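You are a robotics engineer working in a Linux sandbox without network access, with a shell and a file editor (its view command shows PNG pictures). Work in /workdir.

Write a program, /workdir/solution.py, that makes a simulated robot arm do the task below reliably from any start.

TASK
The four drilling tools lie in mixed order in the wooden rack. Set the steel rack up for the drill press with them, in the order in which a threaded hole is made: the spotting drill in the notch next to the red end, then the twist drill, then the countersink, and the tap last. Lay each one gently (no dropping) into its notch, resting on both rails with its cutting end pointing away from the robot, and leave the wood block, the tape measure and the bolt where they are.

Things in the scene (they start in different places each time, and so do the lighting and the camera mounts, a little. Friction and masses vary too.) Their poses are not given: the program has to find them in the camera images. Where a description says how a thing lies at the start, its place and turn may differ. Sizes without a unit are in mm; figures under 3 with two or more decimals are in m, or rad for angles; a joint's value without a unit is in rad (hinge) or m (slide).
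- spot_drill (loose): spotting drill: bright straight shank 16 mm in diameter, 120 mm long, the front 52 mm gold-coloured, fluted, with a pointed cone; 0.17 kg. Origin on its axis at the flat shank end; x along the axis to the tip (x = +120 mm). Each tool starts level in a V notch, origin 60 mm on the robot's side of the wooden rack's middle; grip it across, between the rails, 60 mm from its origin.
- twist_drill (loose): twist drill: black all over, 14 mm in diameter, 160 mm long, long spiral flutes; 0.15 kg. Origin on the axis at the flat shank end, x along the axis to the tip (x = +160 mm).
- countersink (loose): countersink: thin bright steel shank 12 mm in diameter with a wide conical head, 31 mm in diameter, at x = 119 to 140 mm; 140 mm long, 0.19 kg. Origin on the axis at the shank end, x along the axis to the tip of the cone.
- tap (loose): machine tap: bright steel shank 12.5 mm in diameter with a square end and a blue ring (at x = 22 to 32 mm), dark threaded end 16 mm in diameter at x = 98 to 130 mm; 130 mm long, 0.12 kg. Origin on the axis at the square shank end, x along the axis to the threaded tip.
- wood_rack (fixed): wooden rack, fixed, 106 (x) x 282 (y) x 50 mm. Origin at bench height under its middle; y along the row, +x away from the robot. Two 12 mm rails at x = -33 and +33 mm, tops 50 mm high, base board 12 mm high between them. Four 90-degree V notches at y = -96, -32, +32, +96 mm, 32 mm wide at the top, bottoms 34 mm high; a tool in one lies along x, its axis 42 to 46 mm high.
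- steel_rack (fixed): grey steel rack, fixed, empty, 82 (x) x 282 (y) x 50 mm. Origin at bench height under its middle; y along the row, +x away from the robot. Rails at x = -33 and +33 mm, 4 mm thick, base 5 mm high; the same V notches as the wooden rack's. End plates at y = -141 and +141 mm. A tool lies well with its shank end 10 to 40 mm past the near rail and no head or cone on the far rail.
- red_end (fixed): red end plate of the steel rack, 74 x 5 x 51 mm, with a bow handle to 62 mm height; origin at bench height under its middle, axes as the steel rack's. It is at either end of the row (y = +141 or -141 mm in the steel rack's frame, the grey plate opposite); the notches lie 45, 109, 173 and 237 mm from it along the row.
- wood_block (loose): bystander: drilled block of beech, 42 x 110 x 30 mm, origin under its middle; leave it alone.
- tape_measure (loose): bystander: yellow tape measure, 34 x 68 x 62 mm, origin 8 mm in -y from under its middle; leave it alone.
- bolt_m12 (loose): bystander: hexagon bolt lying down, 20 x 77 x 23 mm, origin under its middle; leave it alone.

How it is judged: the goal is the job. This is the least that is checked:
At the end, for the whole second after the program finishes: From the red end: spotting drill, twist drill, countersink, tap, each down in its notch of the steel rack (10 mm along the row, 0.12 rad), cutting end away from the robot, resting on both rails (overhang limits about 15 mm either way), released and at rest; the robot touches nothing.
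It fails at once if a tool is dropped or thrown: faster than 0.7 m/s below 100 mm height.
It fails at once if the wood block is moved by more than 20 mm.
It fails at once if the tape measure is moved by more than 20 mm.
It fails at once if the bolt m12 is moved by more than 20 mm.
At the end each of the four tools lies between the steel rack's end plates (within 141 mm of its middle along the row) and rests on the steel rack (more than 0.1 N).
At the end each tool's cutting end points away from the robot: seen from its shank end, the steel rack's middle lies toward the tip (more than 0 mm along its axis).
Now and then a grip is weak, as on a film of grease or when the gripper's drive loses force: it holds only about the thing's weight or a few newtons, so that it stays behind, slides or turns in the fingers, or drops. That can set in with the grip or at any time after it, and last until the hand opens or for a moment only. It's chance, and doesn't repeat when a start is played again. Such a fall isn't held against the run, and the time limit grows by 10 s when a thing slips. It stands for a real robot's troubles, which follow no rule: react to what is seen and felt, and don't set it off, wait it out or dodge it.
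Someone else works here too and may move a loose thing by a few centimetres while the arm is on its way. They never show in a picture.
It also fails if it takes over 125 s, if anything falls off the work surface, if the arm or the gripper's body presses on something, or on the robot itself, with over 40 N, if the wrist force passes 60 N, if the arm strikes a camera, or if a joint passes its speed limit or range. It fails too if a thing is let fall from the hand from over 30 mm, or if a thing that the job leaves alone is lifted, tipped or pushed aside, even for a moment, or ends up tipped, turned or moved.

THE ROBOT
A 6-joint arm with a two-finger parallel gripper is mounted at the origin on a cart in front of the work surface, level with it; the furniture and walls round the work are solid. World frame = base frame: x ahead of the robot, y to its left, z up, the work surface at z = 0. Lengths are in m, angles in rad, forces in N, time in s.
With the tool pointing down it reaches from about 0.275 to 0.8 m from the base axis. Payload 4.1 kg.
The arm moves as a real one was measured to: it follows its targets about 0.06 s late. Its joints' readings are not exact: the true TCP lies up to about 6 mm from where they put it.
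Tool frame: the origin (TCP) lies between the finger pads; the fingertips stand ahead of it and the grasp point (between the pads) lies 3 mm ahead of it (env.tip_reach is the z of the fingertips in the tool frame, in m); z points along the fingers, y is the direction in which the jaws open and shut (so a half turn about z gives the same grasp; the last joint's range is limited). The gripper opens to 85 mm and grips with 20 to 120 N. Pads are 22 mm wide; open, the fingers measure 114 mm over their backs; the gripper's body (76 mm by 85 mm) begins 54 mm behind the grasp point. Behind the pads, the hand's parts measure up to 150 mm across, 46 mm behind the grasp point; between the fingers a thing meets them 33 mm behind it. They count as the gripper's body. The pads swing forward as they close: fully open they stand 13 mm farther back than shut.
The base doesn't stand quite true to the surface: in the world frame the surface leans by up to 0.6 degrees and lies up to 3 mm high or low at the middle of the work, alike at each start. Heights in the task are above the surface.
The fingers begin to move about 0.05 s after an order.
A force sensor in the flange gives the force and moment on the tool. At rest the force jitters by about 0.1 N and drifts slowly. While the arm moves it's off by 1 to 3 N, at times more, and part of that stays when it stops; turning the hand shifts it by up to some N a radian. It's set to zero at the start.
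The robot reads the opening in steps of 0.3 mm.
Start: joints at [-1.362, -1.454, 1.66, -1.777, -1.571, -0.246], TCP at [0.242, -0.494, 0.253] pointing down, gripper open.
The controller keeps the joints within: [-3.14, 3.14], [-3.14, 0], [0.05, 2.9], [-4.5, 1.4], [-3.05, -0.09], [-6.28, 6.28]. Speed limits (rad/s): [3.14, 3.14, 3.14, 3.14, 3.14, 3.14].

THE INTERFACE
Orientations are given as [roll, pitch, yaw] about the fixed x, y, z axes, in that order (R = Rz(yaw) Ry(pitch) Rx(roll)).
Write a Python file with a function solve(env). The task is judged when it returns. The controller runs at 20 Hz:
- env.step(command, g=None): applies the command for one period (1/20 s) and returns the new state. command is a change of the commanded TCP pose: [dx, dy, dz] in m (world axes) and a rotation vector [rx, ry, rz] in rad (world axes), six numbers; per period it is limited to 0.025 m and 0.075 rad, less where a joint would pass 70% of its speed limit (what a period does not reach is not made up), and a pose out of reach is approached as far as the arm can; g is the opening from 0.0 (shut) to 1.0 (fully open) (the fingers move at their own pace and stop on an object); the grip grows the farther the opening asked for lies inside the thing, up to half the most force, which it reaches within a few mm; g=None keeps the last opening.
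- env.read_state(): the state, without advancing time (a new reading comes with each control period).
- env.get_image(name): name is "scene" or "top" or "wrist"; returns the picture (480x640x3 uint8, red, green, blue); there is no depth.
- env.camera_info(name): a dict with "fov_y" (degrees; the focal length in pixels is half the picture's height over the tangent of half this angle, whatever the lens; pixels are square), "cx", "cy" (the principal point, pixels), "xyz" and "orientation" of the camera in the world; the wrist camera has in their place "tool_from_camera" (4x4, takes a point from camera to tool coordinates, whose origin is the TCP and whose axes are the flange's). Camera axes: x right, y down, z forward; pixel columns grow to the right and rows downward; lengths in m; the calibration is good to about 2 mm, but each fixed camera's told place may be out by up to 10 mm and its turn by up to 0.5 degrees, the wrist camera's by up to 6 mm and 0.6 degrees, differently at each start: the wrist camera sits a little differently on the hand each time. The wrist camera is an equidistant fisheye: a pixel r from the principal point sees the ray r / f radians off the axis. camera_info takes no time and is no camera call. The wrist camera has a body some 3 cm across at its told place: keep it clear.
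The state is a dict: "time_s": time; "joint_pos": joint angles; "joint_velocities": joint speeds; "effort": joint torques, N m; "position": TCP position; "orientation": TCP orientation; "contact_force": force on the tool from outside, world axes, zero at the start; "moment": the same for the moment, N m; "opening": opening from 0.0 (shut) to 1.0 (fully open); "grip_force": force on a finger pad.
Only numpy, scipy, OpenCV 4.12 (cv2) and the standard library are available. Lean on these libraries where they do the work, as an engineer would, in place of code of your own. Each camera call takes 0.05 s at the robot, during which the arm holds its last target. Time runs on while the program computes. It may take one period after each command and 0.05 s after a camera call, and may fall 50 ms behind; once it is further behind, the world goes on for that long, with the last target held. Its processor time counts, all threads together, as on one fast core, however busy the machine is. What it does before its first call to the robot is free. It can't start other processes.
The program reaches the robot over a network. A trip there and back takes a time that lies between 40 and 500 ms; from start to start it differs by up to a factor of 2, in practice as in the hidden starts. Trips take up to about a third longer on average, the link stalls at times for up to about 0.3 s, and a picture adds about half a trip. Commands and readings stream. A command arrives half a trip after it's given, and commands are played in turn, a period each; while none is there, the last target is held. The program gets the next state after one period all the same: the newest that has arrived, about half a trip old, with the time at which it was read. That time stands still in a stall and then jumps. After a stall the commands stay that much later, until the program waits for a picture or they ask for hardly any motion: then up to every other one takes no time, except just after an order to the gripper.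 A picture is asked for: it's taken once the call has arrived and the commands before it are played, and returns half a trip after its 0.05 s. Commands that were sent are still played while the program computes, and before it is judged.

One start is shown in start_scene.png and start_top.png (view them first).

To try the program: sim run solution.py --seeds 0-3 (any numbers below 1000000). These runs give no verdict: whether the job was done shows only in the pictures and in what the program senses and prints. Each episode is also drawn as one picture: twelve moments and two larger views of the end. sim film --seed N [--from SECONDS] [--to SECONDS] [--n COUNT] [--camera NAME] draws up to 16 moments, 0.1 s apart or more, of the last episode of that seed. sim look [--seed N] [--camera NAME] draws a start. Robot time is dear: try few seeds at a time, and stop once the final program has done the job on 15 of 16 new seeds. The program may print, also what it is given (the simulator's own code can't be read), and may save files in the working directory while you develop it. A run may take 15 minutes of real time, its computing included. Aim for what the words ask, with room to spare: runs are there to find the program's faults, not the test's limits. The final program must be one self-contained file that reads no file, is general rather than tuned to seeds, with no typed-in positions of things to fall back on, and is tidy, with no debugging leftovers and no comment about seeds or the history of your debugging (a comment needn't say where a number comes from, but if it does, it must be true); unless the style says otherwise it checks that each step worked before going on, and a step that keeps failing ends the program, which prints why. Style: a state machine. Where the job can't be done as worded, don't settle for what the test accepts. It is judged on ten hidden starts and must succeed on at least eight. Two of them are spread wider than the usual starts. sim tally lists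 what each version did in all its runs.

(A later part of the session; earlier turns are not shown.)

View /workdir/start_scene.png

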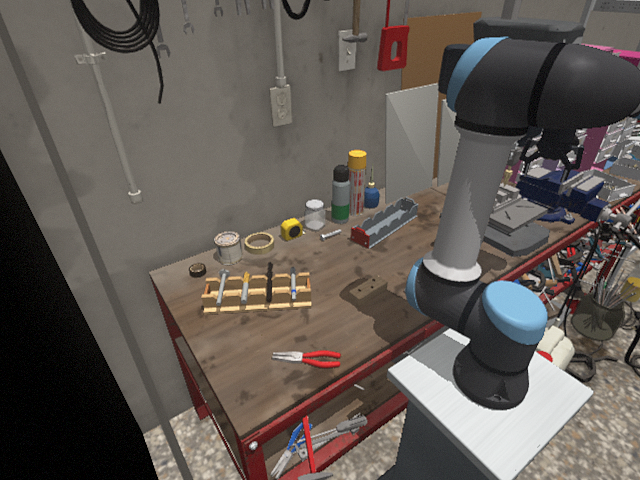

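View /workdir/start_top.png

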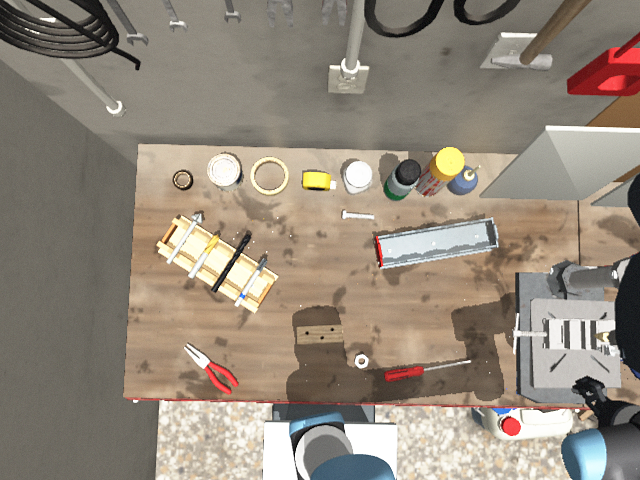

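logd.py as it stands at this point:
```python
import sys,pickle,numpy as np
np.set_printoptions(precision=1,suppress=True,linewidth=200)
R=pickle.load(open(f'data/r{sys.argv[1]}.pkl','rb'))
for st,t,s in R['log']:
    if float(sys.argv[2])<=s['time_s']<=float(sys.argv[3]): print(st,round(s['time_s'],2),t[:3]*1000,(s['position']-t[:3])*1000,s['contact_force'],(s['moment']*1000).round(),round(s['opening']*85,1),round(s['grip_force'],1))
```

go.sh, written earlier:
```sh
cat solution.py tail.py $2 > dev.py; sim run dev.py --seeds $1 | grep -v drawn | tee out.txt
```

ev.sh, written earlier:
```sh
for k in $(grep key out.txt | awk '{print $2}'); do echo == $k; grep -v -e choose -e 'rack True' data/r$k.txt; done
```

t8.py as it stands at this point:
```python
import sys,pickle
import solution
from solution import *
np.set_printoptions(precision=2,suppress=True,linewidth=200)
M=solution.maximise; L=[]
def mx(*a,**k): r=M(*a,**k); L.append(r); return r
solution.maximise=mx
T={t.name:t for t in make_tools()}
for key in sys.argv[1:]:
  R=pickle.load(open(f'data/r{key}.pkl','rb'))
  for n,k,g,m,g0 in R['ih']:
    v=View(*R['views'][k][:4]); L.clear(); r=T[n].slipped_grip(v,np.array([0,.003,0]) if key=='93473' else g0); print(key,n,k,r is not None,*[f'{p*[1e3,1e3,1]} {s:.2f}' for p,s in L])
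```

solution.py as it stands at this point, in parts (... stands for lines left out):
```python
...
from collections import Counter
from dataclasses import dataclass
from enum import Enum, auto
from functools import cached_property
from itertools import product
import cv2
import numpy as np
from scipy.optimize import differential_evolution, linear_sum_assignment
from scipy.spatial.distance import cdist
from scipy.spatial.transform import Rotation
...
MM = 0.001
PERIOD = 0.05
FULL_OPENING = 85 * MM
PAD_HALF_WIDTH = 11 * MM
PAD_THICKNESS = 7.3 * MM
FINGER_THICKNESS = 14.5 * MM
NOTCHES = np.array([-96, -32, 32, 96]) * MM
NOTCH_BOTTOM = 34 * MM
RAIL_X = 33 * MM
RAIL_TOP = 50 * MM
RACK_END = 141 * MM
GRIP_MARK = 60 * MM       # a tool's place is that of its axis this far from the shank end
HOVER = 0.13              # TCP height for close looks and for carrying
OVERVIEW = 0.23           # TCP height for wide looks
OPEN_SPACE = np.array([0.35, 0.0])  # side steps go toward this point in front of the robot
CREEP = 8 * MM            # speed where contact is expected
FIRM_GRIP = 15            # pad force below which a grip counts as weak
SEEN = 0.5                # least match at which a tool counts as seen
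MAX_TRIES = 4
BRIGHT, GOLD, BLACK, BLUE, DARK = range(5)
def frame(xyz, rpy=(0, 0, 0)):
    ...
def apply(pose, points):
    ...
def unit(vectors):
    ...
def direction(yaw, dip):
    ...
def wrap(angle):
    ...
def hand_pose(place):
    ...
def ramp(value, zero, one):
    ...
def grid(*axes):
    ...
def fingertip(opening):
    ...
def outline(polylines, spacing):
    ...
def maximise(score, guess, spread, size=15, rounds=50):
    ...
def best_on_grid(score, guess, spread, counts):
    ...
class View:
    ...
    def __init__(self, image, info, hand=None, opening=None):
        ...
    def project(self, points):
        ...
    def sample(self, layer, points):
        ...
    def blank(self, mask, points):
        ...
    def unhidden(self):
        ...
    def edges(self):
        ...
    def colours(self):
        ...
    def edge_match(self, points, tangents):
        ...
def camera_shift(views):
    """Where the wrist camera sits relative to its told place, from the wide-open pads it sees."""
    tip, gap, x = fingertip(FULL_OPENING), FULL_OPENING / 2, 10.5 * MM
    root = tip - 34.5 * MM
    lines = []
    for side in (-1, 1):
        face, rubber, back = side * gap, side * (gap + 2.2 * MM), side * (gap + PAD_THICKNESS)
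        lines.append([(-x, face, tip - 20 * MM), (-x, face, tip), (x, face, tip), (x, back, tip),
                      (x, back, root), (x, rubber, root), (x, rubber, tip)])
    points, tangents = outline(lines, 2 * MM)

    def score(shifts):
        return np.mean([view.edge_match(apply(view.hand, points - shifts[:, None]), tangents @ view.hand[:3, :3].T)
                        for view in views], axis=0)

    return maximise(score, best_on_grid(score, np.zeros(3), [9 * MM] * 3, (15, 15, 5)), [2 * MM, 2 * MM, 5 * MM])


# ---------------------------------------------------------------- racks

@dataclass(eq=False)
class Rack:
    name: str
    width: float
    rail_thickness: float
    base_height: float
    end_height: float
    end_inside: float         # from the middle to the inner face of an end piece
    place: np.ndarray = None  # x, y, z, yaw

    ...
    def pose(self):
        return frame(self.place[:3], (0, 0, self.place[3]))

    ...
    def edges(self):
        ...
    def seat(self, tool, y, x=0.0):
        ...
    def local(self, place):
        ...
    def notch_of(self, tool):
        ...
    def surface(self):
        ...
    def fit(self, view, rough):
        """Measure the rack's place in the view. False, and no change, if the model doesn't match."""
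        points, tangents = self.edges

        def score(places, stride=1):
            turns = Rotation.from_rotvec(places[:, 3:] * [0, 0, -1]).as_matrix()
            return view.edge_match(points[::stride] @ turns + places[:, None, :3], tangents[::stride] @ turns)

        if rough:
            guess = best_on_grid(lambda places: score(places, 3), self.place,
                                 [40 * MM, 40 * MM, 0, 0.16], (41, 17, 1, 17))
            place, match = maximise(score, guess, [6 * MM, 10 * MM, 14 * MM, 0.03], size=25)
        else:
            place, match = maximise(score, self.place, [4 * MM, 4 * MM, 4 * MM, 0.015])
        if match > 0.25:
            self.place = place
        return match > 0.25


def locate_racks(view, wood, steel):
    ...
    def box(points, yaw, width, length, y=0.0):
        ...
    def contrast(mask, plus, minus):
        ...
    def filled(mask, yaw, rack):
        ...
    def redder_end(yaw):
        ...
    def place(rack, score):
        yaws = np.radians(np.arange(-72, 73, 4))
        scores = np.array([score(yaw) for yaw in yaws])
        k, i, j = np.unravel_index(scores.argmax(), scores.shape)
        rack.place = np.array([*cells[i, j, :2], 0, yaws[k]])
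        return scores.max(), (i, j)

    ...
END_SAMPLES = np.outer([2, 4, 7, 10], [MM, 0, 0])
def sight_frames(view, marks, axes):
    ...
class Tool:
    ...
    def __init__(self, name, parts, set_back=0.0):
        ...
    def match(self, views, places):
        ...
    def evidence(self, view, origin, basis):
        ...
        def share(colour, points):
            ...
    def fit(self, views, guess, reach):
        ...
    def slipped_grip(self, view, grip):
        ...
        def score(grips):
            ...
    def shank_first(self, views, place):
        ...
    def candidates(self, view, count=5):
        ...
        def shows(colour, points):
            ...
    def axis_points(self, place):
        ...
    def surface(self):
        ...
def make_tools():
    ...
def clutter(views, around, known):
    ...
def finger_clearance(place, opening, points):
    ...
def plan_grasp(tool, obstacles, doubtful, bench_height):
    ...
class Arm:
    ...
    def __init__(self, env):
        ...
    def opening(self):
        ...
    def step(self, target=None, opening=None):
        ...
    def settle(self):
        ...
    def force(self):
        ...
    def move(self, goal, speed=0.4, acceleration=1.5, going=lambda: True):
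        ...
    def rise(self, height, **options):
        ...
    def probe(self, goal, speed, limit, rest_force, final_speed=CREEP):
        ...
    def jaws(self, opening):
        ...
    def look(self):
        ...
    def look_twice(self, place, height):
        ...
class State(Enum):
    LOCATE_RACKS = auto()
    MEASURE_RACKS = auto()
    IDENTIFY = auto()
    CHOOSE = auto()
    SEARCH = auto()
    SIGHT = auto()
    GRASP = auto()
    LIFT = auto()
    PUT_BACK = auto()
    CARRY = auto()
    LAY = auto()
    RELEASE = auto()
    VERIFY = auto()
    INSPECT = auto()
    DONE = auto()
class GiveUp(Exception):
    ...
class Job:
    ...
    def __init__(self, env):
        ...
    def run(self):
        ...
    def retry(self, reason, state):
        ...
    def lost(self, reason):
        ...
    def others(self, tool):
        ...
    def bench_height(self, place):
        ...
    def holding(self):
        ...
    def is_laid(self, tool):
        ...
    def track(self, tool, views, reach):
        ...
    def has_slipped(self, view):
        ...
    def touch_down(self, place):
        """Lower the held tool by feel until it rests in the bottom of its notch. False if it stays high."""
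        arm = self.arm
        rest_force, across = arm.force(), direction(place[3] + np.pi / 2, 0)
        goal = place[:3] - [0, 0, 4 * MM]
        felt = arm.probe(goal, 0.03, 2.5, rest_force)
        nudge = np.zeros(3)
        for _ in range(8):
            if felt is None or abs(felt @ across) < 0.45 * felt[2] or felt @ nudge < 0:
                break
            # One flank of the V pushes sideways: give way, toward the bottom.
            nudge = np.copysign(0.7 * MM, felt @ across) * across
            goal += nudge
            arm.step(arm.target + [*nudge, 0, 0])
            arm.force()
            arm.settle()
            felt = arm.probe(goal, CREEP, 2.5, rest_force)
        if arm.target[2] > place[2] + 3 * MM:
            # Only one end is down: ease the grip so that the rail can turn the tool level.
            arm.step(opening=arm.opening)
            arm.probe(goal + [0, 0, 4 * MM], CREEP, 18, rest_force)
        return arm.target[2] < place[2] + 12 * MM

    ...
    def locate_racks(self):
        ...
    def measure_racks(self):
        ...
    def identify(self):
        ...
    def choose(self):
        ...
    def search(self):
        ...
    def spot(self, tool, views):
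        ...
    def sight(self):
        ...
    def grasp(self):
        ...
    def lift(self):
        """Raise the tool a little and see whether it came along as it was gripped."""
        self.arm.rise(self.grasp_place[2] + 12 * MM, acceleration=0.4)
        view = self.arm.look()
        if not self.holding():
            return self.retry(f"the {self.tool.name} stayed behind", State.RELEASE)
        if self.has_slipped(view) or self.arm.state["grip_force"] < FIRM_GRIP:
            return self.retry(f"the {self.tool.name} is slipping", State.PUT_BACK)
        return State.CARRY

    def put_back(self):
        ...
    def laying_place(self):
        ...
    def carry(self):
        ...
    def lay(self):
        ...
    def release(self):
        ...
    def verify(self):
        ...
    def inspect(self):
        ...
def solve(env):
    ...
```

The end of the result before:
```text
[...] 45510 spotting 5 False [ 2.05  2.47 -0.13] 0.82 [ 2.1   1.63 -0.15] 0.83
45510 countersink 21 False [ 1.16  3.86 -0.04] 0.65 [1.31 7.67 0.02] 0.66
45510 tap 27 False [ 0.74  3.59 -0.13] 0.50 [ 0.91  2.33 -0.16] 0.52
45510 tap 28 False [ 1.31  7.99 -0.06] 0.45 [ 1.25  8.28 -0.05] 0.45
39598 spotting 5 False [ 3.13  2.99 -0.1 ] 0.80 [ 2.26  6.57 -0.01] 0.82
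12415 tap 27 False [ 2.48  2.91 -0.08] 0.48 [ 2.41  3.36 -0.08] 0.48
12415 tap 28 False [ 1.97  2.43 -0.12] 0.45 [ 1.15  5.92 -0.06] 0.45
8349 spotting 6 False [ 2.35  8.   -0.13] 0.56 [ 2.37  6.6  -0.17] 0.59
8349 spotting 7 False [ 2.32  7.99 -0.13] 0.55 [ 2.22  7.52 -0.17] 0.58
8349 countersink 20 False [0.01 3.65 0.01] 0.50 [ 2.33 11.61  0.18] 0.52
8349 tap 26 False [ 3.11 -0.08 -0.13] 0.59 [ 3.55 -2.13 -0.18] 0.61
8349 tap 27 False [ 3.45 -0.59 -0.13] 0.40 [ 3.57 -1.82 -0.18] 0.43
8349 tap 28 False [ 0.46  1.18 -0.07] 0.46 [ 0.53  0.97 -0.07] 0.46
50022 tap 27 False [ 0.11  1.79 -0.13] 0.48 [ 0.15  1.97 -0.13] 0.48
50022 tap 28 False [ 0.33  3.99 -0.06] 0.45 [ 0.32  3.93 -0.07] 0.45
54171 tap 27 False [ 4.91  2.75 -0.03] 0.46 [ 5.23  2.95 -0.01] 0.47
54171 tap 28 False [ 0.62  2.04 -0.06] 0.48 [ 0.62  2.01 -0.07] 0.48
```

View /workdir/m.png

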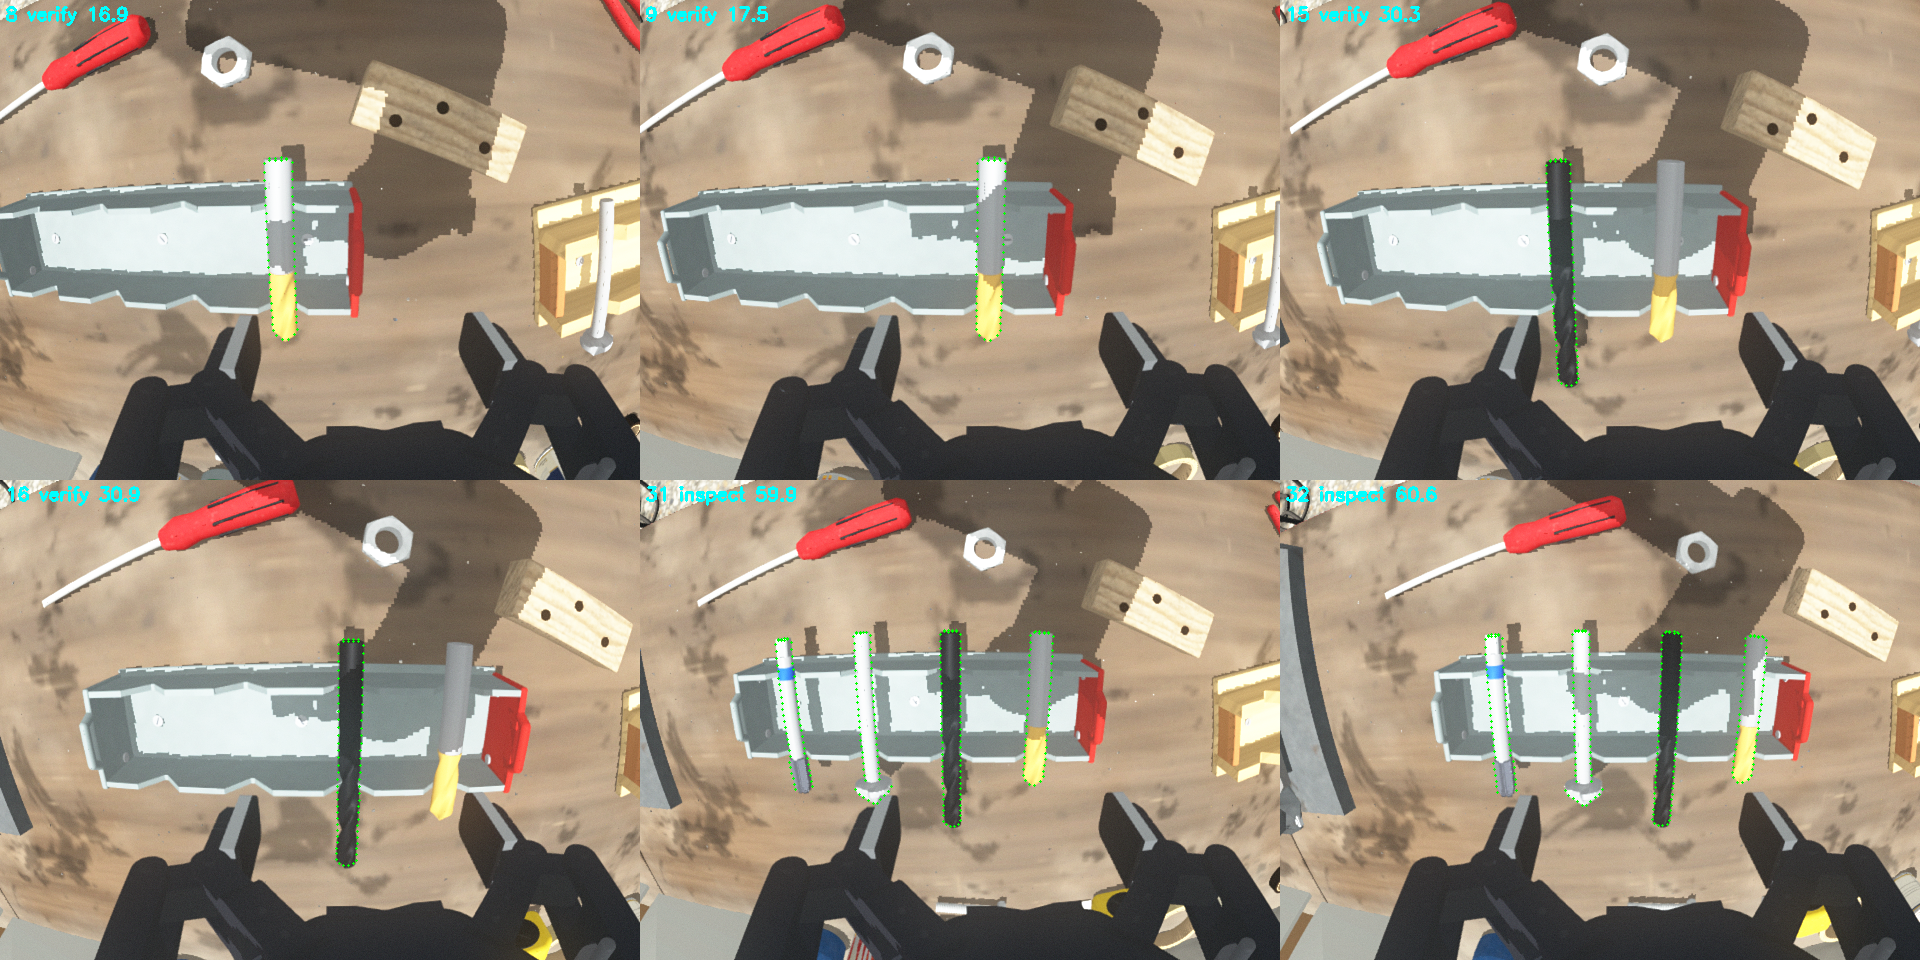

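```bash
cd /workdir; grep -h 'steel rack' data/r8349.txt;echo; grep -h 'steel rack' data/r39598.txt; echo;grep -h 'steel rack' data/r50022.txt; cat > t10.py <<'E'
import pickle,re
from solution import *
R=pickle.load(open('data/r8349.pkl','rb')); out=[]
P=[np.array(l.split('[')[1].strip(']').split(),float)/[1e3,1e3,1e3,1] for l in R['ev'] if 'steel rack' in l]
ids=[0]+[i for i,v in enumerate(R['views']) if v[4]=='carry']
st=Rack('s',.082,.004,.005,.062,.138)
for k,p in list(zip(ids,P))[:2]:
    v=View(R['views'][k][0],R['views'][5][1],*R['views'][k][2:4]); st.place=p
    o=cv2.resize(v.image[...,::-1],None,fx=3,fy=3,interpolation=cv2.INTER_CUBIC)
    out.append(o[480:1000,:1600].copy())
    for q in v.project(apply(st.pose,st.edges[0])): cv2.circle(o,tuple(int(round(3*x+1)) for x in q),1,(0,0,255),-1)
    out.append(o[480:1000,:1600])
cv2.imwrite('m.png',np.vstack(out[1:]))
E
python3 t10.py
```

View /workdir/m.png

```text
    rack steel rack True [ 422.034 -132.911   -6.921   -0.065]
    rack steel rack True [ 421.951 -132.957   -7.764   -0.065]
    rack steel rack True [ 421.718 -133.086   -7.013   -0.065]
    rack steel rack True [ 421.305 -133.071   -6.014   -0.066]
    rack steel rack True [ 420.893 -133.434   -5.087   -0.065]
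    rack steel rack True [ 421.713 -133.349   -6.335   -0.064]

    rack steel rack True [ 574.085 -237.029   -7.518    0.061]
    rack steel rack True [ 572.807 -237.894   -6.506    0.06 ]
    rack steel rack True [ 573.156 -237.218   -6.959    0.06 ]
    rack steel rack True [ 573.617 -236.757   -7.533    0.061]
    rack steel rack True [ 573.958 -238.118   -7.575    0.061]
    rack steel rack True [ 573.858 -236.965   -7.46     0.06 ]

    rack steel rack True [ 495.756 -118.858   -7.565    0.104]
    rack steel rack True [ 496.219 -118.462   -7.912    0.104]
    rack steel rack True [ 495.538 -118.53    -7.704    0.104]
    rack steel rack True [ 494.875 -119.085   -7.731    0.104]
    rack steel rack True [ 493.929 -119.498   -6.777    0.104]
    rack steel rack True [ 495.425 -118.76    -7.347    0.104]
```

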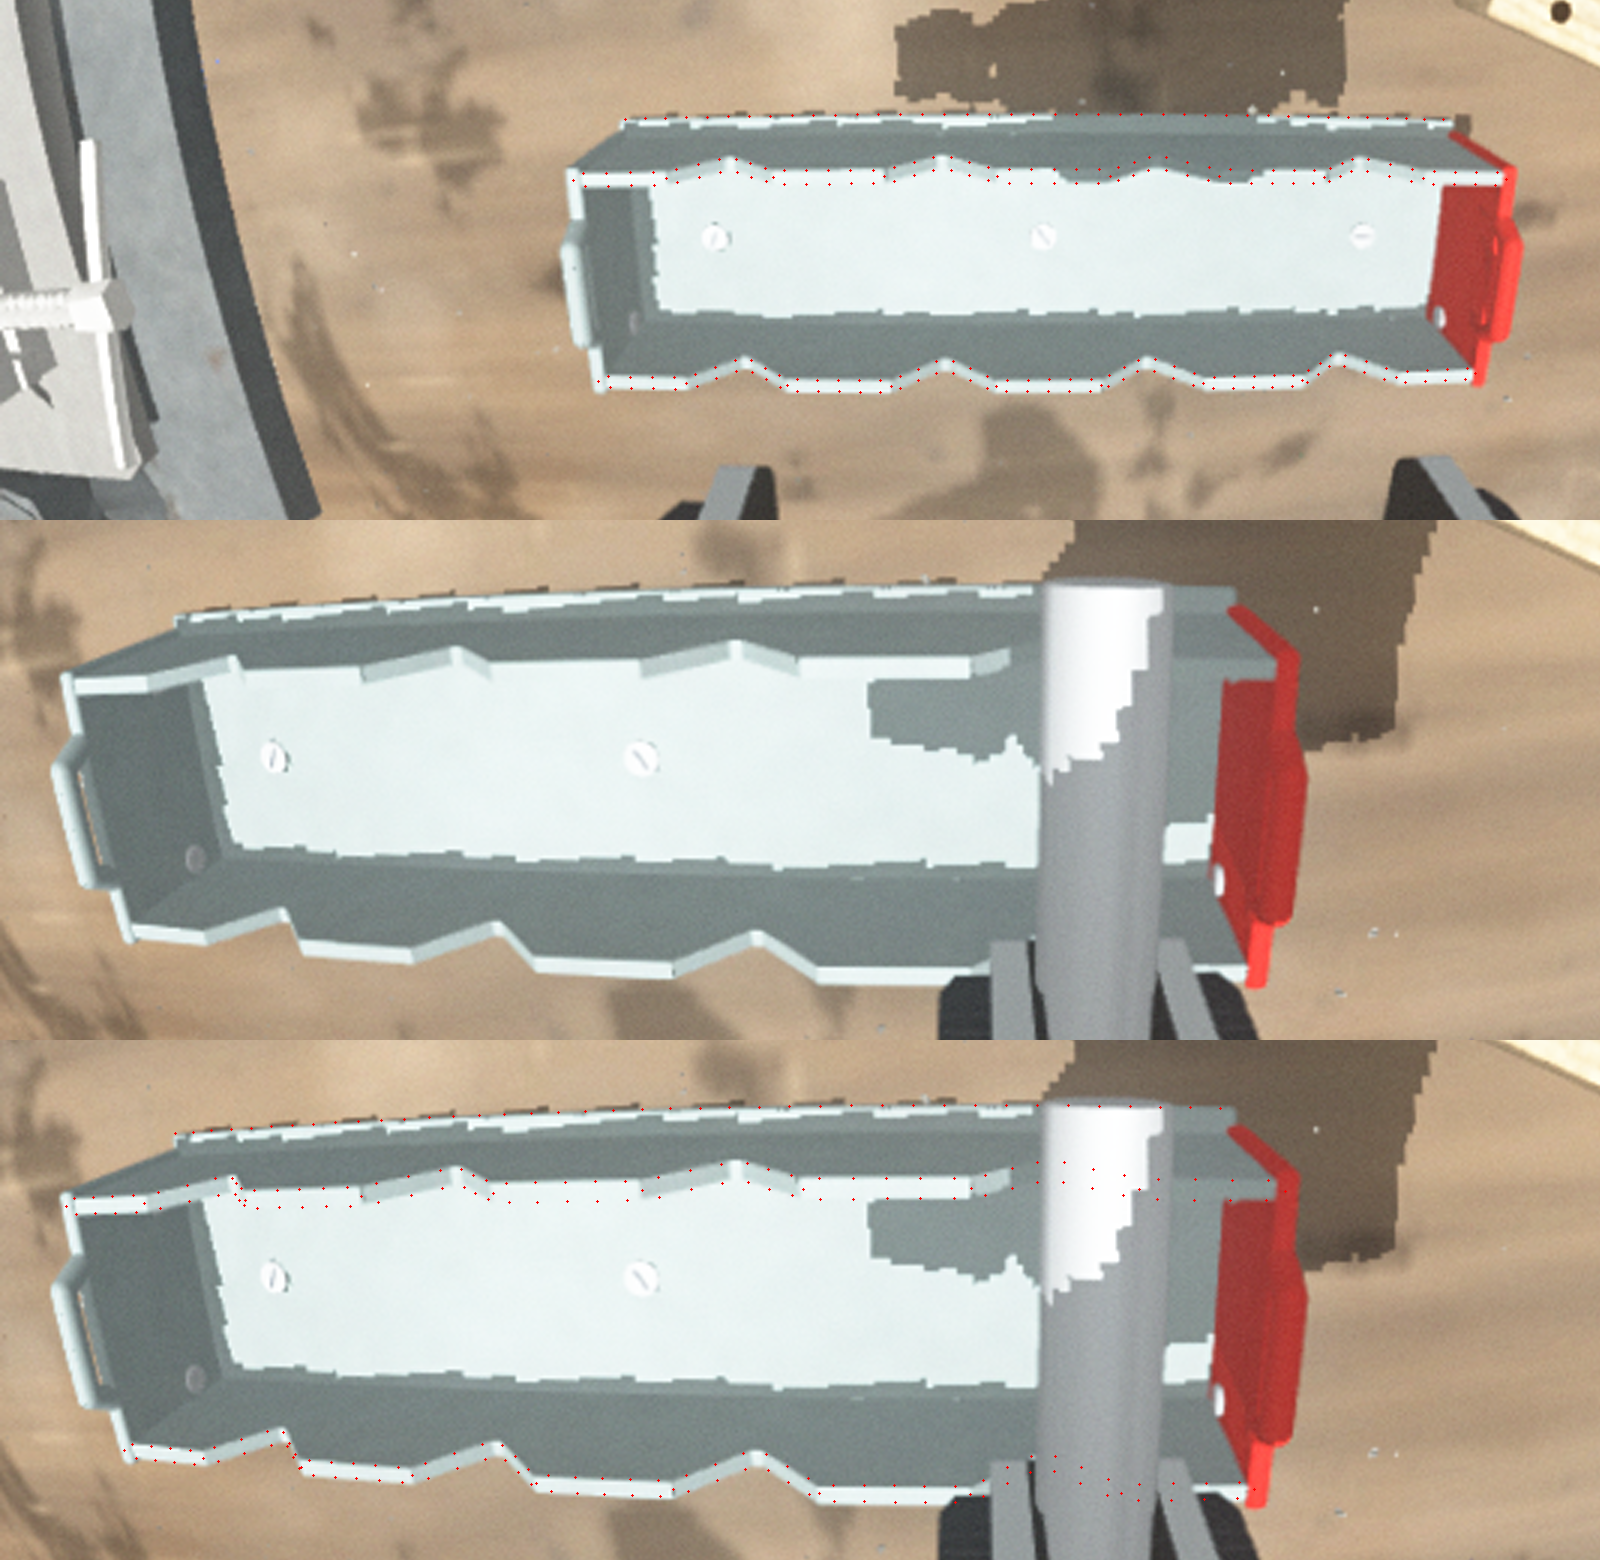

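```bash
cd /workdir; grep -h -e 'wooden rack' -e fit data/r8349.txt;cat > t11.py <<'E'
import pickle,re,sys
from solution import *
np.set_printoptions(precision=1,suppress=True,linewidth=200)
for key in sys.argv[1:]:
  R=pickle.load(open(f'data/r{key}.pkl','rb')); print(key)
  for nm,rk,ids in(('steel rack',Rack('s',.082,.004,.005,.062,.138),[0,6,13,20,27]),('wooden rack',Rack('s',.106,.012,.012,.062,.138),[1,2,4,11,18,25])):
    p=[np.array(l.split('[')[1].strip(']').split(),float)/[1e3,1e3,1e3,1] for l in R['ev'] if nm in l][0]; P0=frame(p[:3],[0,0,p[3]])
    pts,tg=rk.edges
    for k in ids:
        v=View(R['views'][k][0],R['views'][5][1],*R['views'][k][2:4])
        def score(Q):
            T=Rotation.from_euler('xyz',Q[:,3:]).inv().as_matrix(); return v.edge_match(pts@T+Q[:,None,:3],tg@T)
        y=apply(np.linalg.inv(P0),v.hand[:3,3])[1]; o=[]
        for sp in([0,0],[.03,0],[.03,.03]):
            q,m=maximise(score,[*p[:3],0,0,p[3]],[.005,.005,.005,*sp,.015])
            o.append(f'{apply(np.linalg.inv(P0),apply(frame(q[:3],q[3:]),[0,y,.044]))*1e3-[0,y*1e3,44]} {np.degrees(q[3:5])} {m:.2f}')
        print(nm,k,round(y*1000),' | '.join(o))
E
python3 t11.py 8349 39598
```

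```text
    rack wooden rack True [439.992 299.763  -2.555   0.178]
    rack wooden rack True [440.467 299.474  -3.157   0.179]
    rack wooden rack True [440.517 298.309  -3.562   0.178]
    fit spotting drill [3, 4] [449.252 267.672  40.257   0.192   0.022] d [ 3.097 -0.312 -1.9    0.013  0.022] 0.82
    fit spotting drill [8, 9] [426.99  -37.162  37.693  -0.058  -0.03 ] d [-1.163 -0.004  0.143  0.006 -0.03 ] 0.58
    rack wooden rack True [440.445 298.828  -3.95    0.179]
    fit twist drill [10, 11] [435.23  330.195  39.401   0.182  -0.021] d [ 0.451 -0.77  -1.342  0.003 -0.021] 0.73
    fit twist drill [15, 16] [ 422.619 -101.182   36.527   -0.058   -0.023] d [-0.188 -0.094 -0.359  0.007 -0.023] 0.77
    rack wooden rack True [440.424 298.01   -2.816   0.178]
    fit countersink [17, 18] [459.028 203.979  37.871   0.173  -0.054] d [ 1.498 -1.024 -1.457 -0.006 -0.054] 0.86
    fit countersink [22, 23] [ 417.857 -165.363   36.002   -0.061   -0.051] d [ 0.648 -0.493 -0.47   0.004 -0.051] 0.78
    rack wooden rack True [440.641 298.9    -5.077   0.178]
    fit tap [24, 25] [425.032 393.431  38.887   0.194   0.044] d [ 1.628 -0.514 -0.795  0.016  0.044] 0.83
    fit tap [29, 30] [ 415.022 -229.495   36.336   -0.065    0.007] d [ 0.396 -0.265 -1.416  0.001  0.007] 0.7
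    fit spotting drill [31, 32] [426.375 -36.872  39.042  -0.07   -0.036] d [-0.615  0.289  1.349 -0.012 -0.007] 0.57
    fit twist drill [31, 32] [ 422.379 -100.984   36.788   -0.064   -0.025] d [-0.24   0.199  0.261 -0.006 -0.002] 0.77
    fit countersink [31, 32] [ 418.045 -165.242   34.6     -0.059   -0.046] d [ 0.188  0.121 -1.401  0.002  0.005] 0.76
    fit tap [31, 32] [ 415.369 -228.889   35.059   -0.069    0.01 ] d [ 0.348  0.605 -1.277 -0.004  0.003] 0.78
8349
steel rack 0 -8 [ 0. -0.  0.] [0. 0.] 0.77 | [ 0.1 -0.  -0.2] [0.4 0. ] 0.77 | [ 0.1 -0.1 -0.6] [ 0.4 -0.8] 0.78
steel rack 6 96 [-0.2 -0.1 -0.7] [0. 0.] 0.64 | [-0.6 -0.1  1.1] [0.9 0. ] 0.65 | [-0.8 -0.3  1. ] [ 0.9 -0.8] 0.67
steel rack 13 32 [-0.3 -0.2 -0.2] [0. 0.] 0.59 | [-0.5 -0.4  0.5] [0.5 0. ] 0.59 | [-0.5 -0.5  0.2] [ 0.6 -0.6] 0.61
steel rack 20 -32 [-0.7 -0.2  1. ] [0. 0.] 0.50 | [-0.6 -0.5  0.5] [0.7 0. ] 0.51 | [-0.5 -0.4  0.1] [ 0.8 -0.6] 0.52
steel rack 27 -96 [-1.2 -0.5  1.8] [0. 0.] 0.43 | [-0.5 -0.9 -0. ] [0.9 0. ] 0.44 | [-0.5 -0.8 -0.2] [ 0.9 -0.4] 0.44
wooden rack 1 2 [-0.1 -0.   0.1] [0. 0.] 0.50 | [-0.1 -0.2  0.2] [0.5 0. ] 0.50 | [-0.1 -0.2  0.2] [0.3 0.3] 0.50
wooden rack 2 0 [ 0.4 -0.4 -0.4] [0. 0.] 0.49 | [ 0.4 -0.9 -0.6] [0.6 0. ] 0.49 | [ 0.4 -0.9 -0.6] [ 0.6 -0.2] 0.50
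wooden rack 4 -32 [ 0.3 -1.5 -1. ] [0. 0.] 0.52 | [ 0.4 -1.8 -1.3] [0.7 0. ] 0.54 | [ 0.4 -1.8 -1.4] [ 0.6 -0.1] 0.54
wooden rack 11 32 [ 0.2 -1.  -1.3] [0. 0.] 0.58 | [ 0.1 -1.5 -1. ] [0.7 0. ] 0.60 | [ 0.1 -1.5 -1. ] [ 0.7 -0.1] 0.60
wooden rack 18 -96 [ 0.1 -1.8 -0.3] [0. 0.] 0.61 | [ 0.5 -1.9 -1.3] [0.5 0. ] 0.62 | [ 0.4 -1.9 -1.1] [ 0.5 -0.2] 0.63
wooden rack 25 96 [ 0.5 -0.9 -2.4] [0. 0.] 0.68 | [-0.2 -1.1 -0.5] [0.9 0. ] 0.71 | [-0.3 -1.2 -0.5] [0.9 0. ] 0.71
39598
steel rack 0 8 [-0.  0.  0.] [0. 0.] 0.74 | [-0.1 -0.   0.3] [0.5 0. ] 0.74 | [-0.  -0.1 -0.1] [ 0.4 -0.7] 0.75
steel rack 6 -96 [-1.4 -1.   1.2] [0. 0.] 0.56 | [-1.  -1.1 -0.5] [0.7 0. ] 0.57 | [-1.  -1.  -0.3] [ 0.6 -0.6] 0.58
steel rack 13 -33 [-1.  -0.1  0.5] [0. 0.] 0.55 | [-0.9 -0.5  0.4] [0.5 0. ] 0.55 | [-0.9 -0.4  0.2] [ 0.4 -0.4] 0.55
steel rack 20 32 [-0.5  0.2 -0. ] [0. 0.] 0.46 | [-0.6 -0.9  0.7] [1. 0.] 0.47 | [-0.6 -0.7  0.6] [ 0.8 -0.5] 0.48
steel rack 27 96 [-0.1 -1.  -0.2] [0. 0.] 0.41 | [-0.5 -0.9  1. ] [0.5 0. ] 0.41 | [-0.3 -0.8  0.5] [ 0.6 -0.9] 0.42
wooden rack 1 6 [ 0.   0.1 -0.2] [0. 0.] 0.49 | [-0.  -0.4  0. ] [0.9 0. ] 0.50 | [-0.  -0.4 -0. ] [ 0.9 -0.2] 0.50
wooden rack 2 0 [ 0.1 -0.8 -0.7] [0. 0.] 0.48 | [ 0.  -1.2 -0.4] [0.9 0. ] 0.49 | [-0.1 -1.1 -0.4] [ 0.7 -0.4] 0.49
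wooden rack 4 31 [-0.3 -1.2 -0.6] [0. 0.] 0.44 | [-0.5 -1.6  0.2] [0.9 0. ] 0.47 | [-0.5 -1.6  0.3] [0.9 0.2] 0.47
wooden rack 11 95 [-0.2 -1.  -0.6] [0. 0.] 0.52 | [-0.7 -1.2  1.1] [1. 0.] 0.55 | [-0.8 -1.4  1.2] [1.  0.3] 0.55
wooden rack 18 -33 [-0.6 -1.2  0.2] [0. 0.] 0.64 | [-0.5 -1.5 -0.3] [0.6 0. ] 0.65 | [-0.5 -1.5 -0.1] [0.5 0. ] 0.65
wooden rack 25 -97 [-0.8 -1.6  0.8] [0. 0.] 0.68 | [-0.6 -1.7 -0.2] [0.5 0. ] 0.69 | [-0.6 -1.7  0. ] [ 0.4 -0.1] 0.69
```

```bash
cd /workdir; python3 logd.py 8349 9.3 15.5 | awk 'NR<22 || NR%2==0'; python3 t8.py 8349;  python3 - <<'E'
import pickle,cv2,numpy as np
R=pickle.load(open('data/r8349.pkl','rb'))
cv2.imwrite('m.png',np.hstack([cv2.resize(R['views'][k][0][160:440,320:420,::-1],None,fx=3,fy=3) for k in (5,6,7,19,20,21)]))
E
```

View /workdir/m.png

```text
grasp 9.33 [449.3 267.4  44.8] [-0.  0. -0.] [-1.4 -1.1  0.9] [29. -5.  6.] 31.0 0.0
grasp 9.38 [449.3 267.4  44.8] [-0. -0. -0.] [-1.8 -1.2  0.6] [ 20. -17.  10.] 23.6 0.0
grasp 9.43 [449.3 267.4  44.8] [ 0. -0. -0.] [-1.1 -8.6  4.4] [-2279.  -257.    21.] 16.2 5.1
grasp 9.48 [449.3 267.4  44.8] [ 0.2 -0.4  0.1] [-1.3 -6.2  3.2] [-1237.   -97.     9.] 14.2 58.3
grasp 9.53 [449.3 267.4  44.8] [ 0.2 -0.4  0.1] [-1.3 -6.1  3.3] [-1196.  -104.    24.] 14.2 58.4
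lift 9.58 [449.3 267.4  45.2] [ 0.2 -0.4 -0.4] [-1.4 -6.1  3.2] [-1182.  -100.    10.] 14.2 58.4
lift 9.63 [449.3 267.4  46.7] [ 0.2 -0.4 -1.7] [-0.7 -4.7  0.5] [-798. -229.   28.] 14.2 58.4
lift 9.68 [449.3 267.4  49.1] [-0.  -0.2 -3.5] [-1.6 -0.4 -2. ] [43.  4. -1.] 14.2 58.4
lift 9.73 [449.3 267.4  52.4] [-0.2 -0.1 -5.3] [-1.5 -1.3 -2.1] [14. -4. 11.] 14.2 58.4
lift 9.78 [449.3 267.4  54.8] [-0.2 -0.1 -5.2] [-1.4 -0.1 -2.4] [ 7.  2. 16.] 14.2 58.4
lift 9.83 [449.3 267.4  56.3] [-0.1 -0.  -3.6] [-1.3 -0.9 -1.8] [ -2. -24.   9.] 14.2 58.4
lift 9.88 [449.3 267.4  56.8] [-0.  -0.  -1.7] [-1.5 -1.4 -1.3] [ 18. -17.  15.] 14.2 58.4
lift 9.93 [449.3 267.4  56.8] [ 0.   0.  -0.4] [-1.8 -1.3 -1.4] [13. -6. 31.] 14.2 58.4
lift 9.98 [449.3 267.4  56.8] [ 0.  0. -0.] [-2.2 -1.3 -1.5] [ 9. -4. 17.] 14.2 58.4
lift 10.03 [449.3 267.4  56.8] [-0. -0. -0.] [-2.3 -1.  -2. ] [ 3. -5. 29.] 14.2 58.4
carry 10.26 [449.3 267.4  57.6] [-0.1 -0.  -1. ] [-2.1 -0.9 -1.6] [ 18. -20.  36.] 14.2 58.4
carry 10.31 [449.3 267.4  60.2] [-0.2 -0.1 -3.4] [-2.4 -1.1 -1.5] [  1. -16.  24.] 14.2 58.4
carry 10.36 [449.3 267.4  64.6] [-0.3 -0.1 -6.5] [-1.6 -0.8 -2.5] [ 6. 11.  8.] 14.2 58.4
carry 10.41 [449.3 267.4  70.7] [-0.3 -0.1 -9.7] [-1.1 -0.5 -3.1] [ 1. -4. 13.] 14.2 58.4
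carry 10.46 [449.3 267.4  78.5] [ -0.3  -0.1 -12.8] [-0.5 -1.1 -2.4] [12. -5. 12.] 14.2 58.4
carry 10.51 [449.3 267.4  88.1] [ -0.3  -0.1 -15.9] [-1.2 -0.6 -2.2] [-0. -3. 19.] 14.2 58.4
carry 10.56 [449.3 267.4  98.6] [ -0.3  -0.1 -18.2] [-0.2 -0.1 -3.4] [14.  1. 23.] 14.2 58.4
carry 10.66 [449.3 267.4 116.1] [ -0.1  -0.  -15.5] [-0.9 -0.5 -2.2] [ 14. -34.  18.] 14.2 58.4
carry 10.76 [449.3 267.4 126.5] [ 0.1  0.1 -9. ] [-1.9 -1.7 -1. ] [  7. -16.  13.] 14.2 58.4
carry 10.86 [449.3 267.4 130. ] [ 0.1  0.1 -2.8] [-2.1 -1.  -1.7] [ 20. -12.  10.] 14.2 58.4
carry 10.96 [449.  263.4 130. ] [0.3 3.7 0.1] [-1.1 -0.2 -1.3] [ 67. -15.   5.] 14.2 58.4
carry 11.06 [448.2 251.6 130. ] [ 0.6 10.5 -0.1] [-2.2  1.2 -1.9] [135. -25.  50.] 14.2 58.4
carry 11.16 [446.9 232.  130. ] [ 1.1 17.5 -0.2] [-1.2  0.3 -1.3] [115. -23.  15.] 14.2 58.4
carry 11.26 [445.2 207.4 130. ] [ 1.4 21.6 -0.2] [-1.  -0.8 -0.9] [ 91. -10.  27.] 14.8 30.8
carry 11.36 [443.5 182.8 130. ] [ 1.4 21.7 -0.1] [-1.9  0.4 -2.3] [ 5. 31. 27.] 13.8 61.0
carry 11.46 [441.8 158.2 130. ] [ 1.4 21.6 -0.1] [-1.7  0.2 -1.9] [ 20. -18.  44.] 13.8 59.6
carry 11.56 [440.1 133.6 130. ] [ 1.4 21.6 -0.1] [-2.4 -0.5 -1.8] [  6. -13.  31.] 13.8 59.6
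carry 11.66 [438.4 109.  130. ] [ 1.4 21.6 -0.1] [-2.   0.4 -0.4] [ 19. -12.  36.] 13.8 59.6
carry 11.76 [436.7  84.4 130. ] [ 1.4 21.6 -0.1] [-2.6 -0.7 -1.7] [ 7. -4. 14.] 13.8 59.6
carry 11.86 [435.   59.8 130. ] [ 1.4 21.6 -0.1] [-2.4 -0.  -2.5] [  1. -16.  13.] 13.8 59.6
carry 11.96 [433.3  35.2 130. ] [ 1.5 21.6 -0.1] [-3.1  1.3 -1.6] [ 15. -25.  31.] 13.8 59.6
carry 12.06 [431.6  10.6 130. ] [ 1.5 21.6 -0.1] [-3.8  0.1 -2.4] [ 16. -23.  25.] 13.8 59.6
carry 12.16 [430.  -12.5 130. ] [ 1.4 20.1 -0.1] [-2.1  0.1 -2.6] [  6. -22.  19.] 13.8 59.6
carry 12.26 [428.9 -28.3 130. ] [ 0.9 13.7 -0.1] [-1.1 -0.3 -2.2] [-110.   -3.   13.] 13.8 59.6
carry 12.36 [428.4 -36.1 130. ] [ 0.4  6.7 -0.1] [-1.6 -1.4 -1.7] [-107.   -9.    8.] 13.8 59.6
carry 12.46 [428.3 -37.1 130. ] [-0.   0.7 -0.1] [-2.7 -1.  -1.6] [-115.   -9.   36.] 13.8 59.6
carry 12.56 [428.3 -37.1 130. ] [-0.1 -0.1 -0.1] [-2.   0.  -1.8] [  9. -25.  28.] 13.8 59.6
lay 12.87 [428.3 -37.1 126.3] [-0.   0.   3.3] [-1.9  0.5 -1.2] [  6. -27.  30.] 13.8 59.6
lay 12.97 [428.3 -37.1 115.2] [ 0.1 -0.   9.9] [-1.5 -0.2 -0.6] [  2. -30.   6.] 13.8 59.6
lay 13.07 [428.2 -37.1 101.3] [ 0.1 -0.  12.3] [-1.2 -0.6 -0.8] [ 11. -27.  25.] 13.8 59.6
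lay 13.17 [428.2 -37.1  87.3] [-0.   0.  12.2] [-2.5 -1.4 -1.3] [ 23. -14.  15.] 13.8 59.6
lay 13.27 [428.2 -37.2  73.9] [-0.   0.  11.7] [-2.4  0.1 -1.4] [ 22. -18.  14.] 13.8 59.6
lay 13.37 [428.2 -37.2  66.5] [-0.2  0.1  6.2] [-2.7 -1.1 -2. ] [12. -1. 21.] 13.8 59.6
lay 13.47 [428.2 -37.2  65.5] [-0.3  0.1  0.5] [-1.9 -0.6 -2.1] [ 12. -15.   7.] 13.8 59.6
lay 13.57 [428.2 -37.2  65.5] [-0.2  0.1 -0.3] [-2.1 -0.3 -1.5] [  3. -17.  10.] 13.8 59.6
lay 13.85 [428.2 -37.2  65.5] [-0.1  0.  -0.1] [-2.1 -0.3 -1.7] [  7. -15.  14.] 13.8 59.6
lay 13.95 [428.2 -37.2  62.5] [-0.   0.   2.5] [-2.  -0.1 -1.1] [ 14. -28.  26.] 13.8 59.6
lay 14.05 [428.2 -37.2  59.5] [-0.1  0.   2.6] [-1.7 -0.8 -1.5] [ 14. -19.   9.] 13.8 59.6
lay 14.15 [428.2 -37.2  56.6] [-0.1  0.   2.5] [-1.8 -0.5 -0.9] [ 19. -24.  16.] 13.8 59.6
lay 14.25 [428.2 -37.2  54. ] [-0.1  0.   2.1] [-2.4 -0.1 -1.1] [ 12. -23.  37.] 13.8 59.6
lay 14.35 [428.2 -37.2  51.9] [-0.1  0.   1.8] [-1.9 -0.4 -1.3] [  5. -27.  13.] 13.8 59.6
lay 14.45 [428.2 -37.2  50.1] [-0.1  0.   1.5] [-1.8 -0.7 -1.5] [ 14. -21.  16.] 13.8 59.6
lay 14.55 [428.2 -37.2  48.6] [-0.  -0.1  1.3] [-2.5 -3.5  2.3] [-615.  247.   91.] 13.8 60.1
lay 14.65 [428.1 -38.   49.9] [ 0.1  0.5 -0.7] [-2.6 -2.8  4. ] [-590.  349.   99.] 13.8 60.3
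lay 14.75 [428.1 -38.   49.9] [0.  0.1 0. ] [-2.   0.4  0.5] [380.  38. -36.] 13.8 59.9
lay 14.85 [428.1 -37.9  49.9] [-0.  0. -0.] [-1.9  0.5  0.7] [353. -51. -35.] 13.8 59.9
lay 14.95 [428.1 -37.9  49.5] [0.  0.1 0.4] [-1.8  0.2  0.8] [255.   0. -17.] 13.8 59.9
lay 15.05 [428.1 -37.9  48.7] [0.1 0.1 0.8] [-2.4  0.4  3.4] [322. 131. -34.] 14.2 56.4
lay 15.15 [428.1 -37.9  47.9] [0.2 0.  0.9] [-2.9  1.   7.6] [484. 401. -53.] 14.2 55.5
lay 15.25 [428.1 -37.9  47.1] [ 0.3 -0.   1.1] [-2.9  2.  12. ] [610. 703. -63.] 14.2 55.9
lay 15.35 [428.1 -37.9  46.3] [ 0.4 -0.1  1.2] [-4.   2.  15.8] [ 722. 1053.  -74.] 14.2 56.3
lay 15.45 [428.6 -38.   47.2] [ 0.1  0.  -0.3] [-6.6  4.7 24.1] [1307. 1881.  -33.] 14.2 57.1
8349 spotting drill 5 False [ 2.73  5.96 -0.01] 0.79 [ 2.73  6.22 -0.  ] 0.79
8349 spotting drill 6 False [ 2.35  8.   -0.13] 0.56 [ 2.37  6.6  -0.17] 0.59
8349 spotting drill 7 False [ 2.32  7.99 -0.13] 0.55 [ 2.22  7.52 -0.17] 0.58
8349 twist drill 12 False [ 1.59  2.95 -0.06] 0.74 [ 1.59  2.88 -0.06] 0.74
8349 twist drill 13 False [-0.    4.59 -0.  ] 0.84 [ 0.01  4.06 -0.02] 0.84
8349 twist drill 14 False [-0.01  4.43 -0.02] 0.85 [-0.07  4.9  -0.01] 0.85
8349 countersink 19 False [ 2.17  3.47 -0.07] 0.77 [ 2.17  3.68 -0.07] 0.77
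8349 countersink 20 False [0.01 3.65 0.01] 0.50 [ 2.33 11.61  0.18] 0.52
8349 countersink 21 False [0.55 5.79 0.06] 0.55 [0.61 5.84 0.06] 0.55
8349 tap 26 False [ 3.11 -0.08 -0.13] 0.59 [ 3.55 -2.13 -0.18] 0.61
8349 tap 27 False [ 3.45 -0.59 -0.13] 0.40 [ 3.57 -1.82 -0.18] 0.43
8349 tap 28 False [ 0.46  1.18 -0.07] 0.46 [ 0.53  0.97 -0.07] 0.46
```

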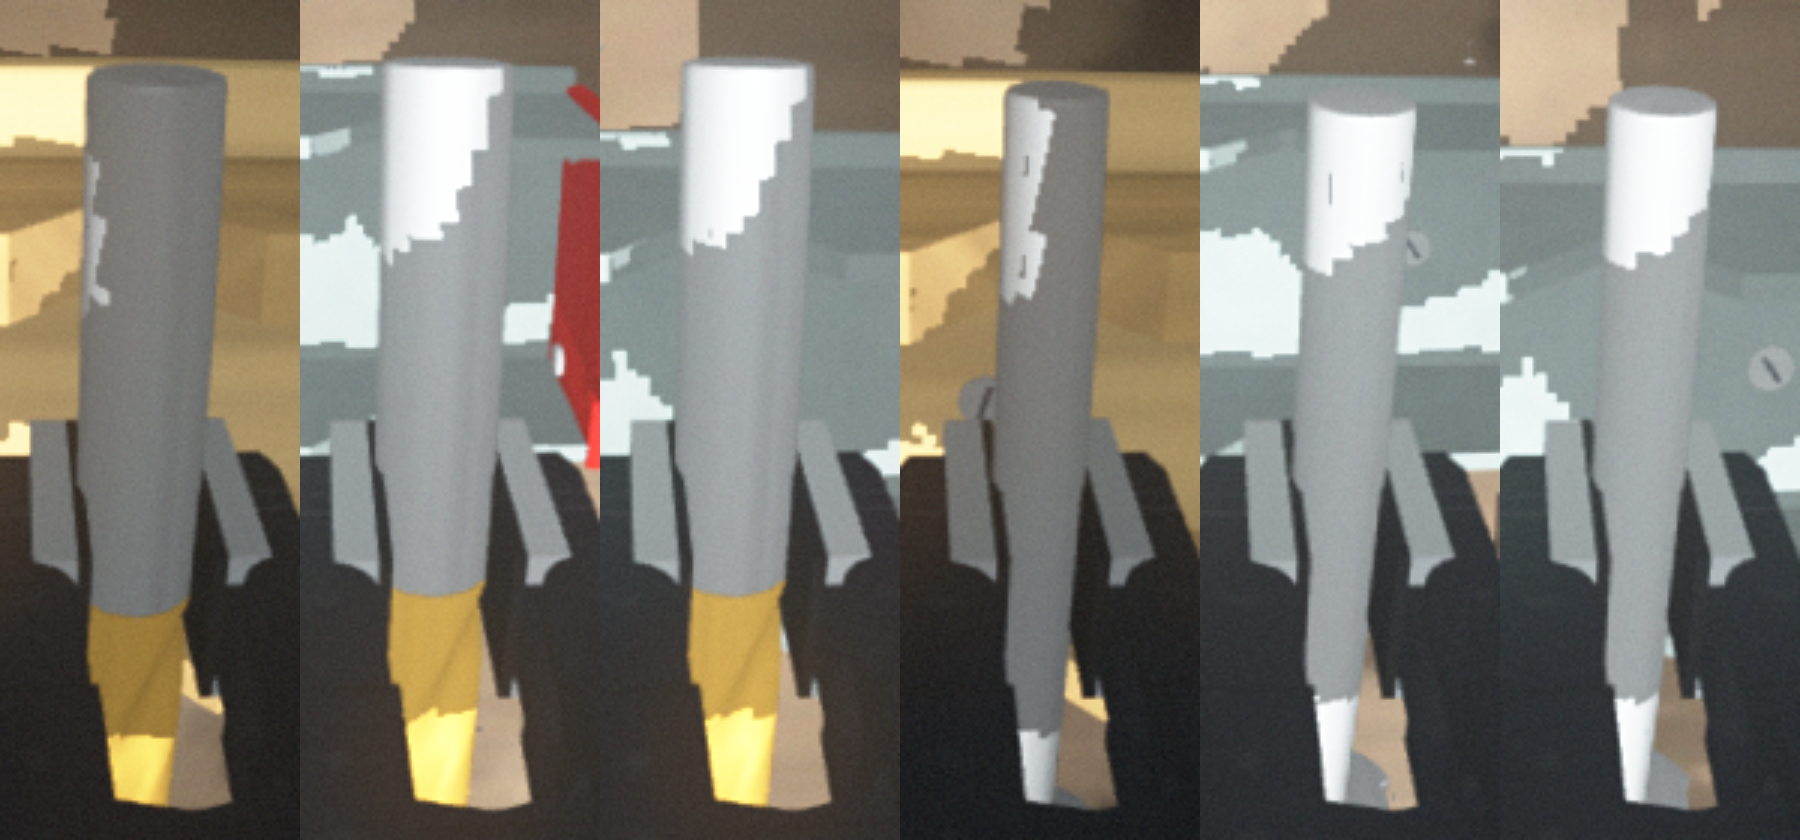

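```bash
cd /workdir; cat > ed.py <<'E'
s=open('solution.py').read()
def rep(a,b):
    global s
    assert a in s,a
    s=s.replace(a,b); open('solution.py','w').write(s)
def between(a,b,new):
    global s
    i=s.index(a); j=s.index(b,i); s=s[:i]+new+s[j:]; open('solution.py','w').write(s)
E
python3 - <<'E'
from ed import *
rep("# x, y, z, yaw\n","# x, y, z, yaw, and the lean of the row\n")
rep("return frame(self.place[:3], (0, 0, self.place[3]))","return frame(self.place[:3], (self.place[4], 0, self.place[3]))")
rep("Rotation.from_rotvec(places[:, 3:] * [0, 0, -1]).as_matrix()",'Rotation.from_euler("zx", -places[:, 3:]).as_matrix()')
rep("0, 0.16], (41, 17, 1, 17))","0, 0.16, 0], (41, 17, 1, 17, 1))")
rep("14 * MM, 0.03], size=25)","14 * MM, 0.03, 0.02], size=20)")
rep("4 * MM, 0.015])","4 * MM, 0.015, 0.012], size=12)")
rep("0, yaws[k]])","0, yaws[k], 0])")
rep("arm.step(opening=arm.opening)\n","arm.step(opening=arm.opening + 1.2 * MM)\n")
rep("CREEP, 18, rest_force)","CREEP, 9, rest_force)")
rep("place[2] + 12 * MM\n","place[2] + 16 * MM\n")
rep("# Only one end is down:","# Perhaps only one end is down:")
E
cat > inj.py <<'E'

DROP=globals().get('DROP',2)
_rng=None; _plan={}
_carry=Job.carry
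def carry(self):
    global _rng
    if _rng is None:
        _rng=np.random.default_rng(int(self.env.camera_info('top')['xyz'][0]*1e7))
        for i in _rng.permutation(4)[:DROP]: _plan[self.tools[i].name]=_rng.uniform(0.0,1.0)
    if self.tool.name in _plan:
        f=_plan.pop(self.tool.name); a=self.arm; p0=a.target[:2].copy(); D=np.linalg.norm(self.laying_place()[:2]-p0); st=a.step
        def step(target=None,opening=None):
            if a.target[2]>.1 and np.linalg.norm(a.target[:2]-p0)>=max(0,f*1.15-.2)*D:
                del a.step; opening=2*self.tool.radius+.001; print('inject',self.tool.name,round(f,2),round(a.state['time_s'],1))
                n=[0]
                def later(target=None,opening=None):
                    n[0]+=1
                    if n[0]==4: del a.step; opening=0
                    st(target,opening)
                a.step=later
            st(target,opening)
        a.step=step
    return _carry(self)
Job.carry=carry
E
sh go.sh 106 inj.py; sh ev.sh | grep -v -e 'probe None' -e inhand | cut -c1-170
```

```text
seed 106: stopped at 4.95 s: the program stopped with an error, or used up its computing time (4.95 s, 0.18 s of it while the program computed)
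  peaks (forces smoothed over 0.04 s; joint_speed as a share of its limit): {'wrist_N': 5.75, 'joint_speed': 0.68}
  printed:
    Traceback (most recent call last):
      File "/workdir/dev.py", line 1017, in solve
        try: _solve(env)
             ~~~~~~^^^^^
      File "/workdir/dev.py", line 972, in solve
        Job(env).run()
        ~~~~~~~~~~~~^^
      File "/workdir/dev.py", line 693, in run
        state = getattr(self, state.name.lower())()
      File "/workdir/dev.py", line 1009, in g
        REC['st']=name; _p(round(self.arm.state['time_s'],1),name,self.tool.name if self.tool else ''); return f(self)
                                                                                                               ~^^^^^^
      File "/workdir/dev.py", line 782, in measure_racks
        if not rack.fit(View(view.image, self.arm.camera, view.hand, view.opening), rough=True):
               ~~~~~~~~^^^^^^^^^^^^^^^^^^^^^^^^^^^^^^^^^^^^^^^^^^^^^^^^^^^^^^^^^^^^^^^^^^^^^^^^
      File "/workdir/dev.py", line 987, in g
        r=f(self,*a,**k); post(self,r,*a,**k); return r
                          ~~~~^^^^^^^^^^^^^^^
      File "/workdir/dev.py", line 995, in <lambda>
        _wrap(Rack,'fit',lambda s,r,v,rough:_p('    rack',s.name,r,s.place*[1000,1000,1000,1]))
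                                                                   ~~~~~~~^~~~~~~~~~~~~~~~~~~
    ValueError: operands could not be broadcast together with shapes (5,) (4,) 
    key 20341
1 run
== 20341
0.0 locate_racks 
1.2 measure_racks
```

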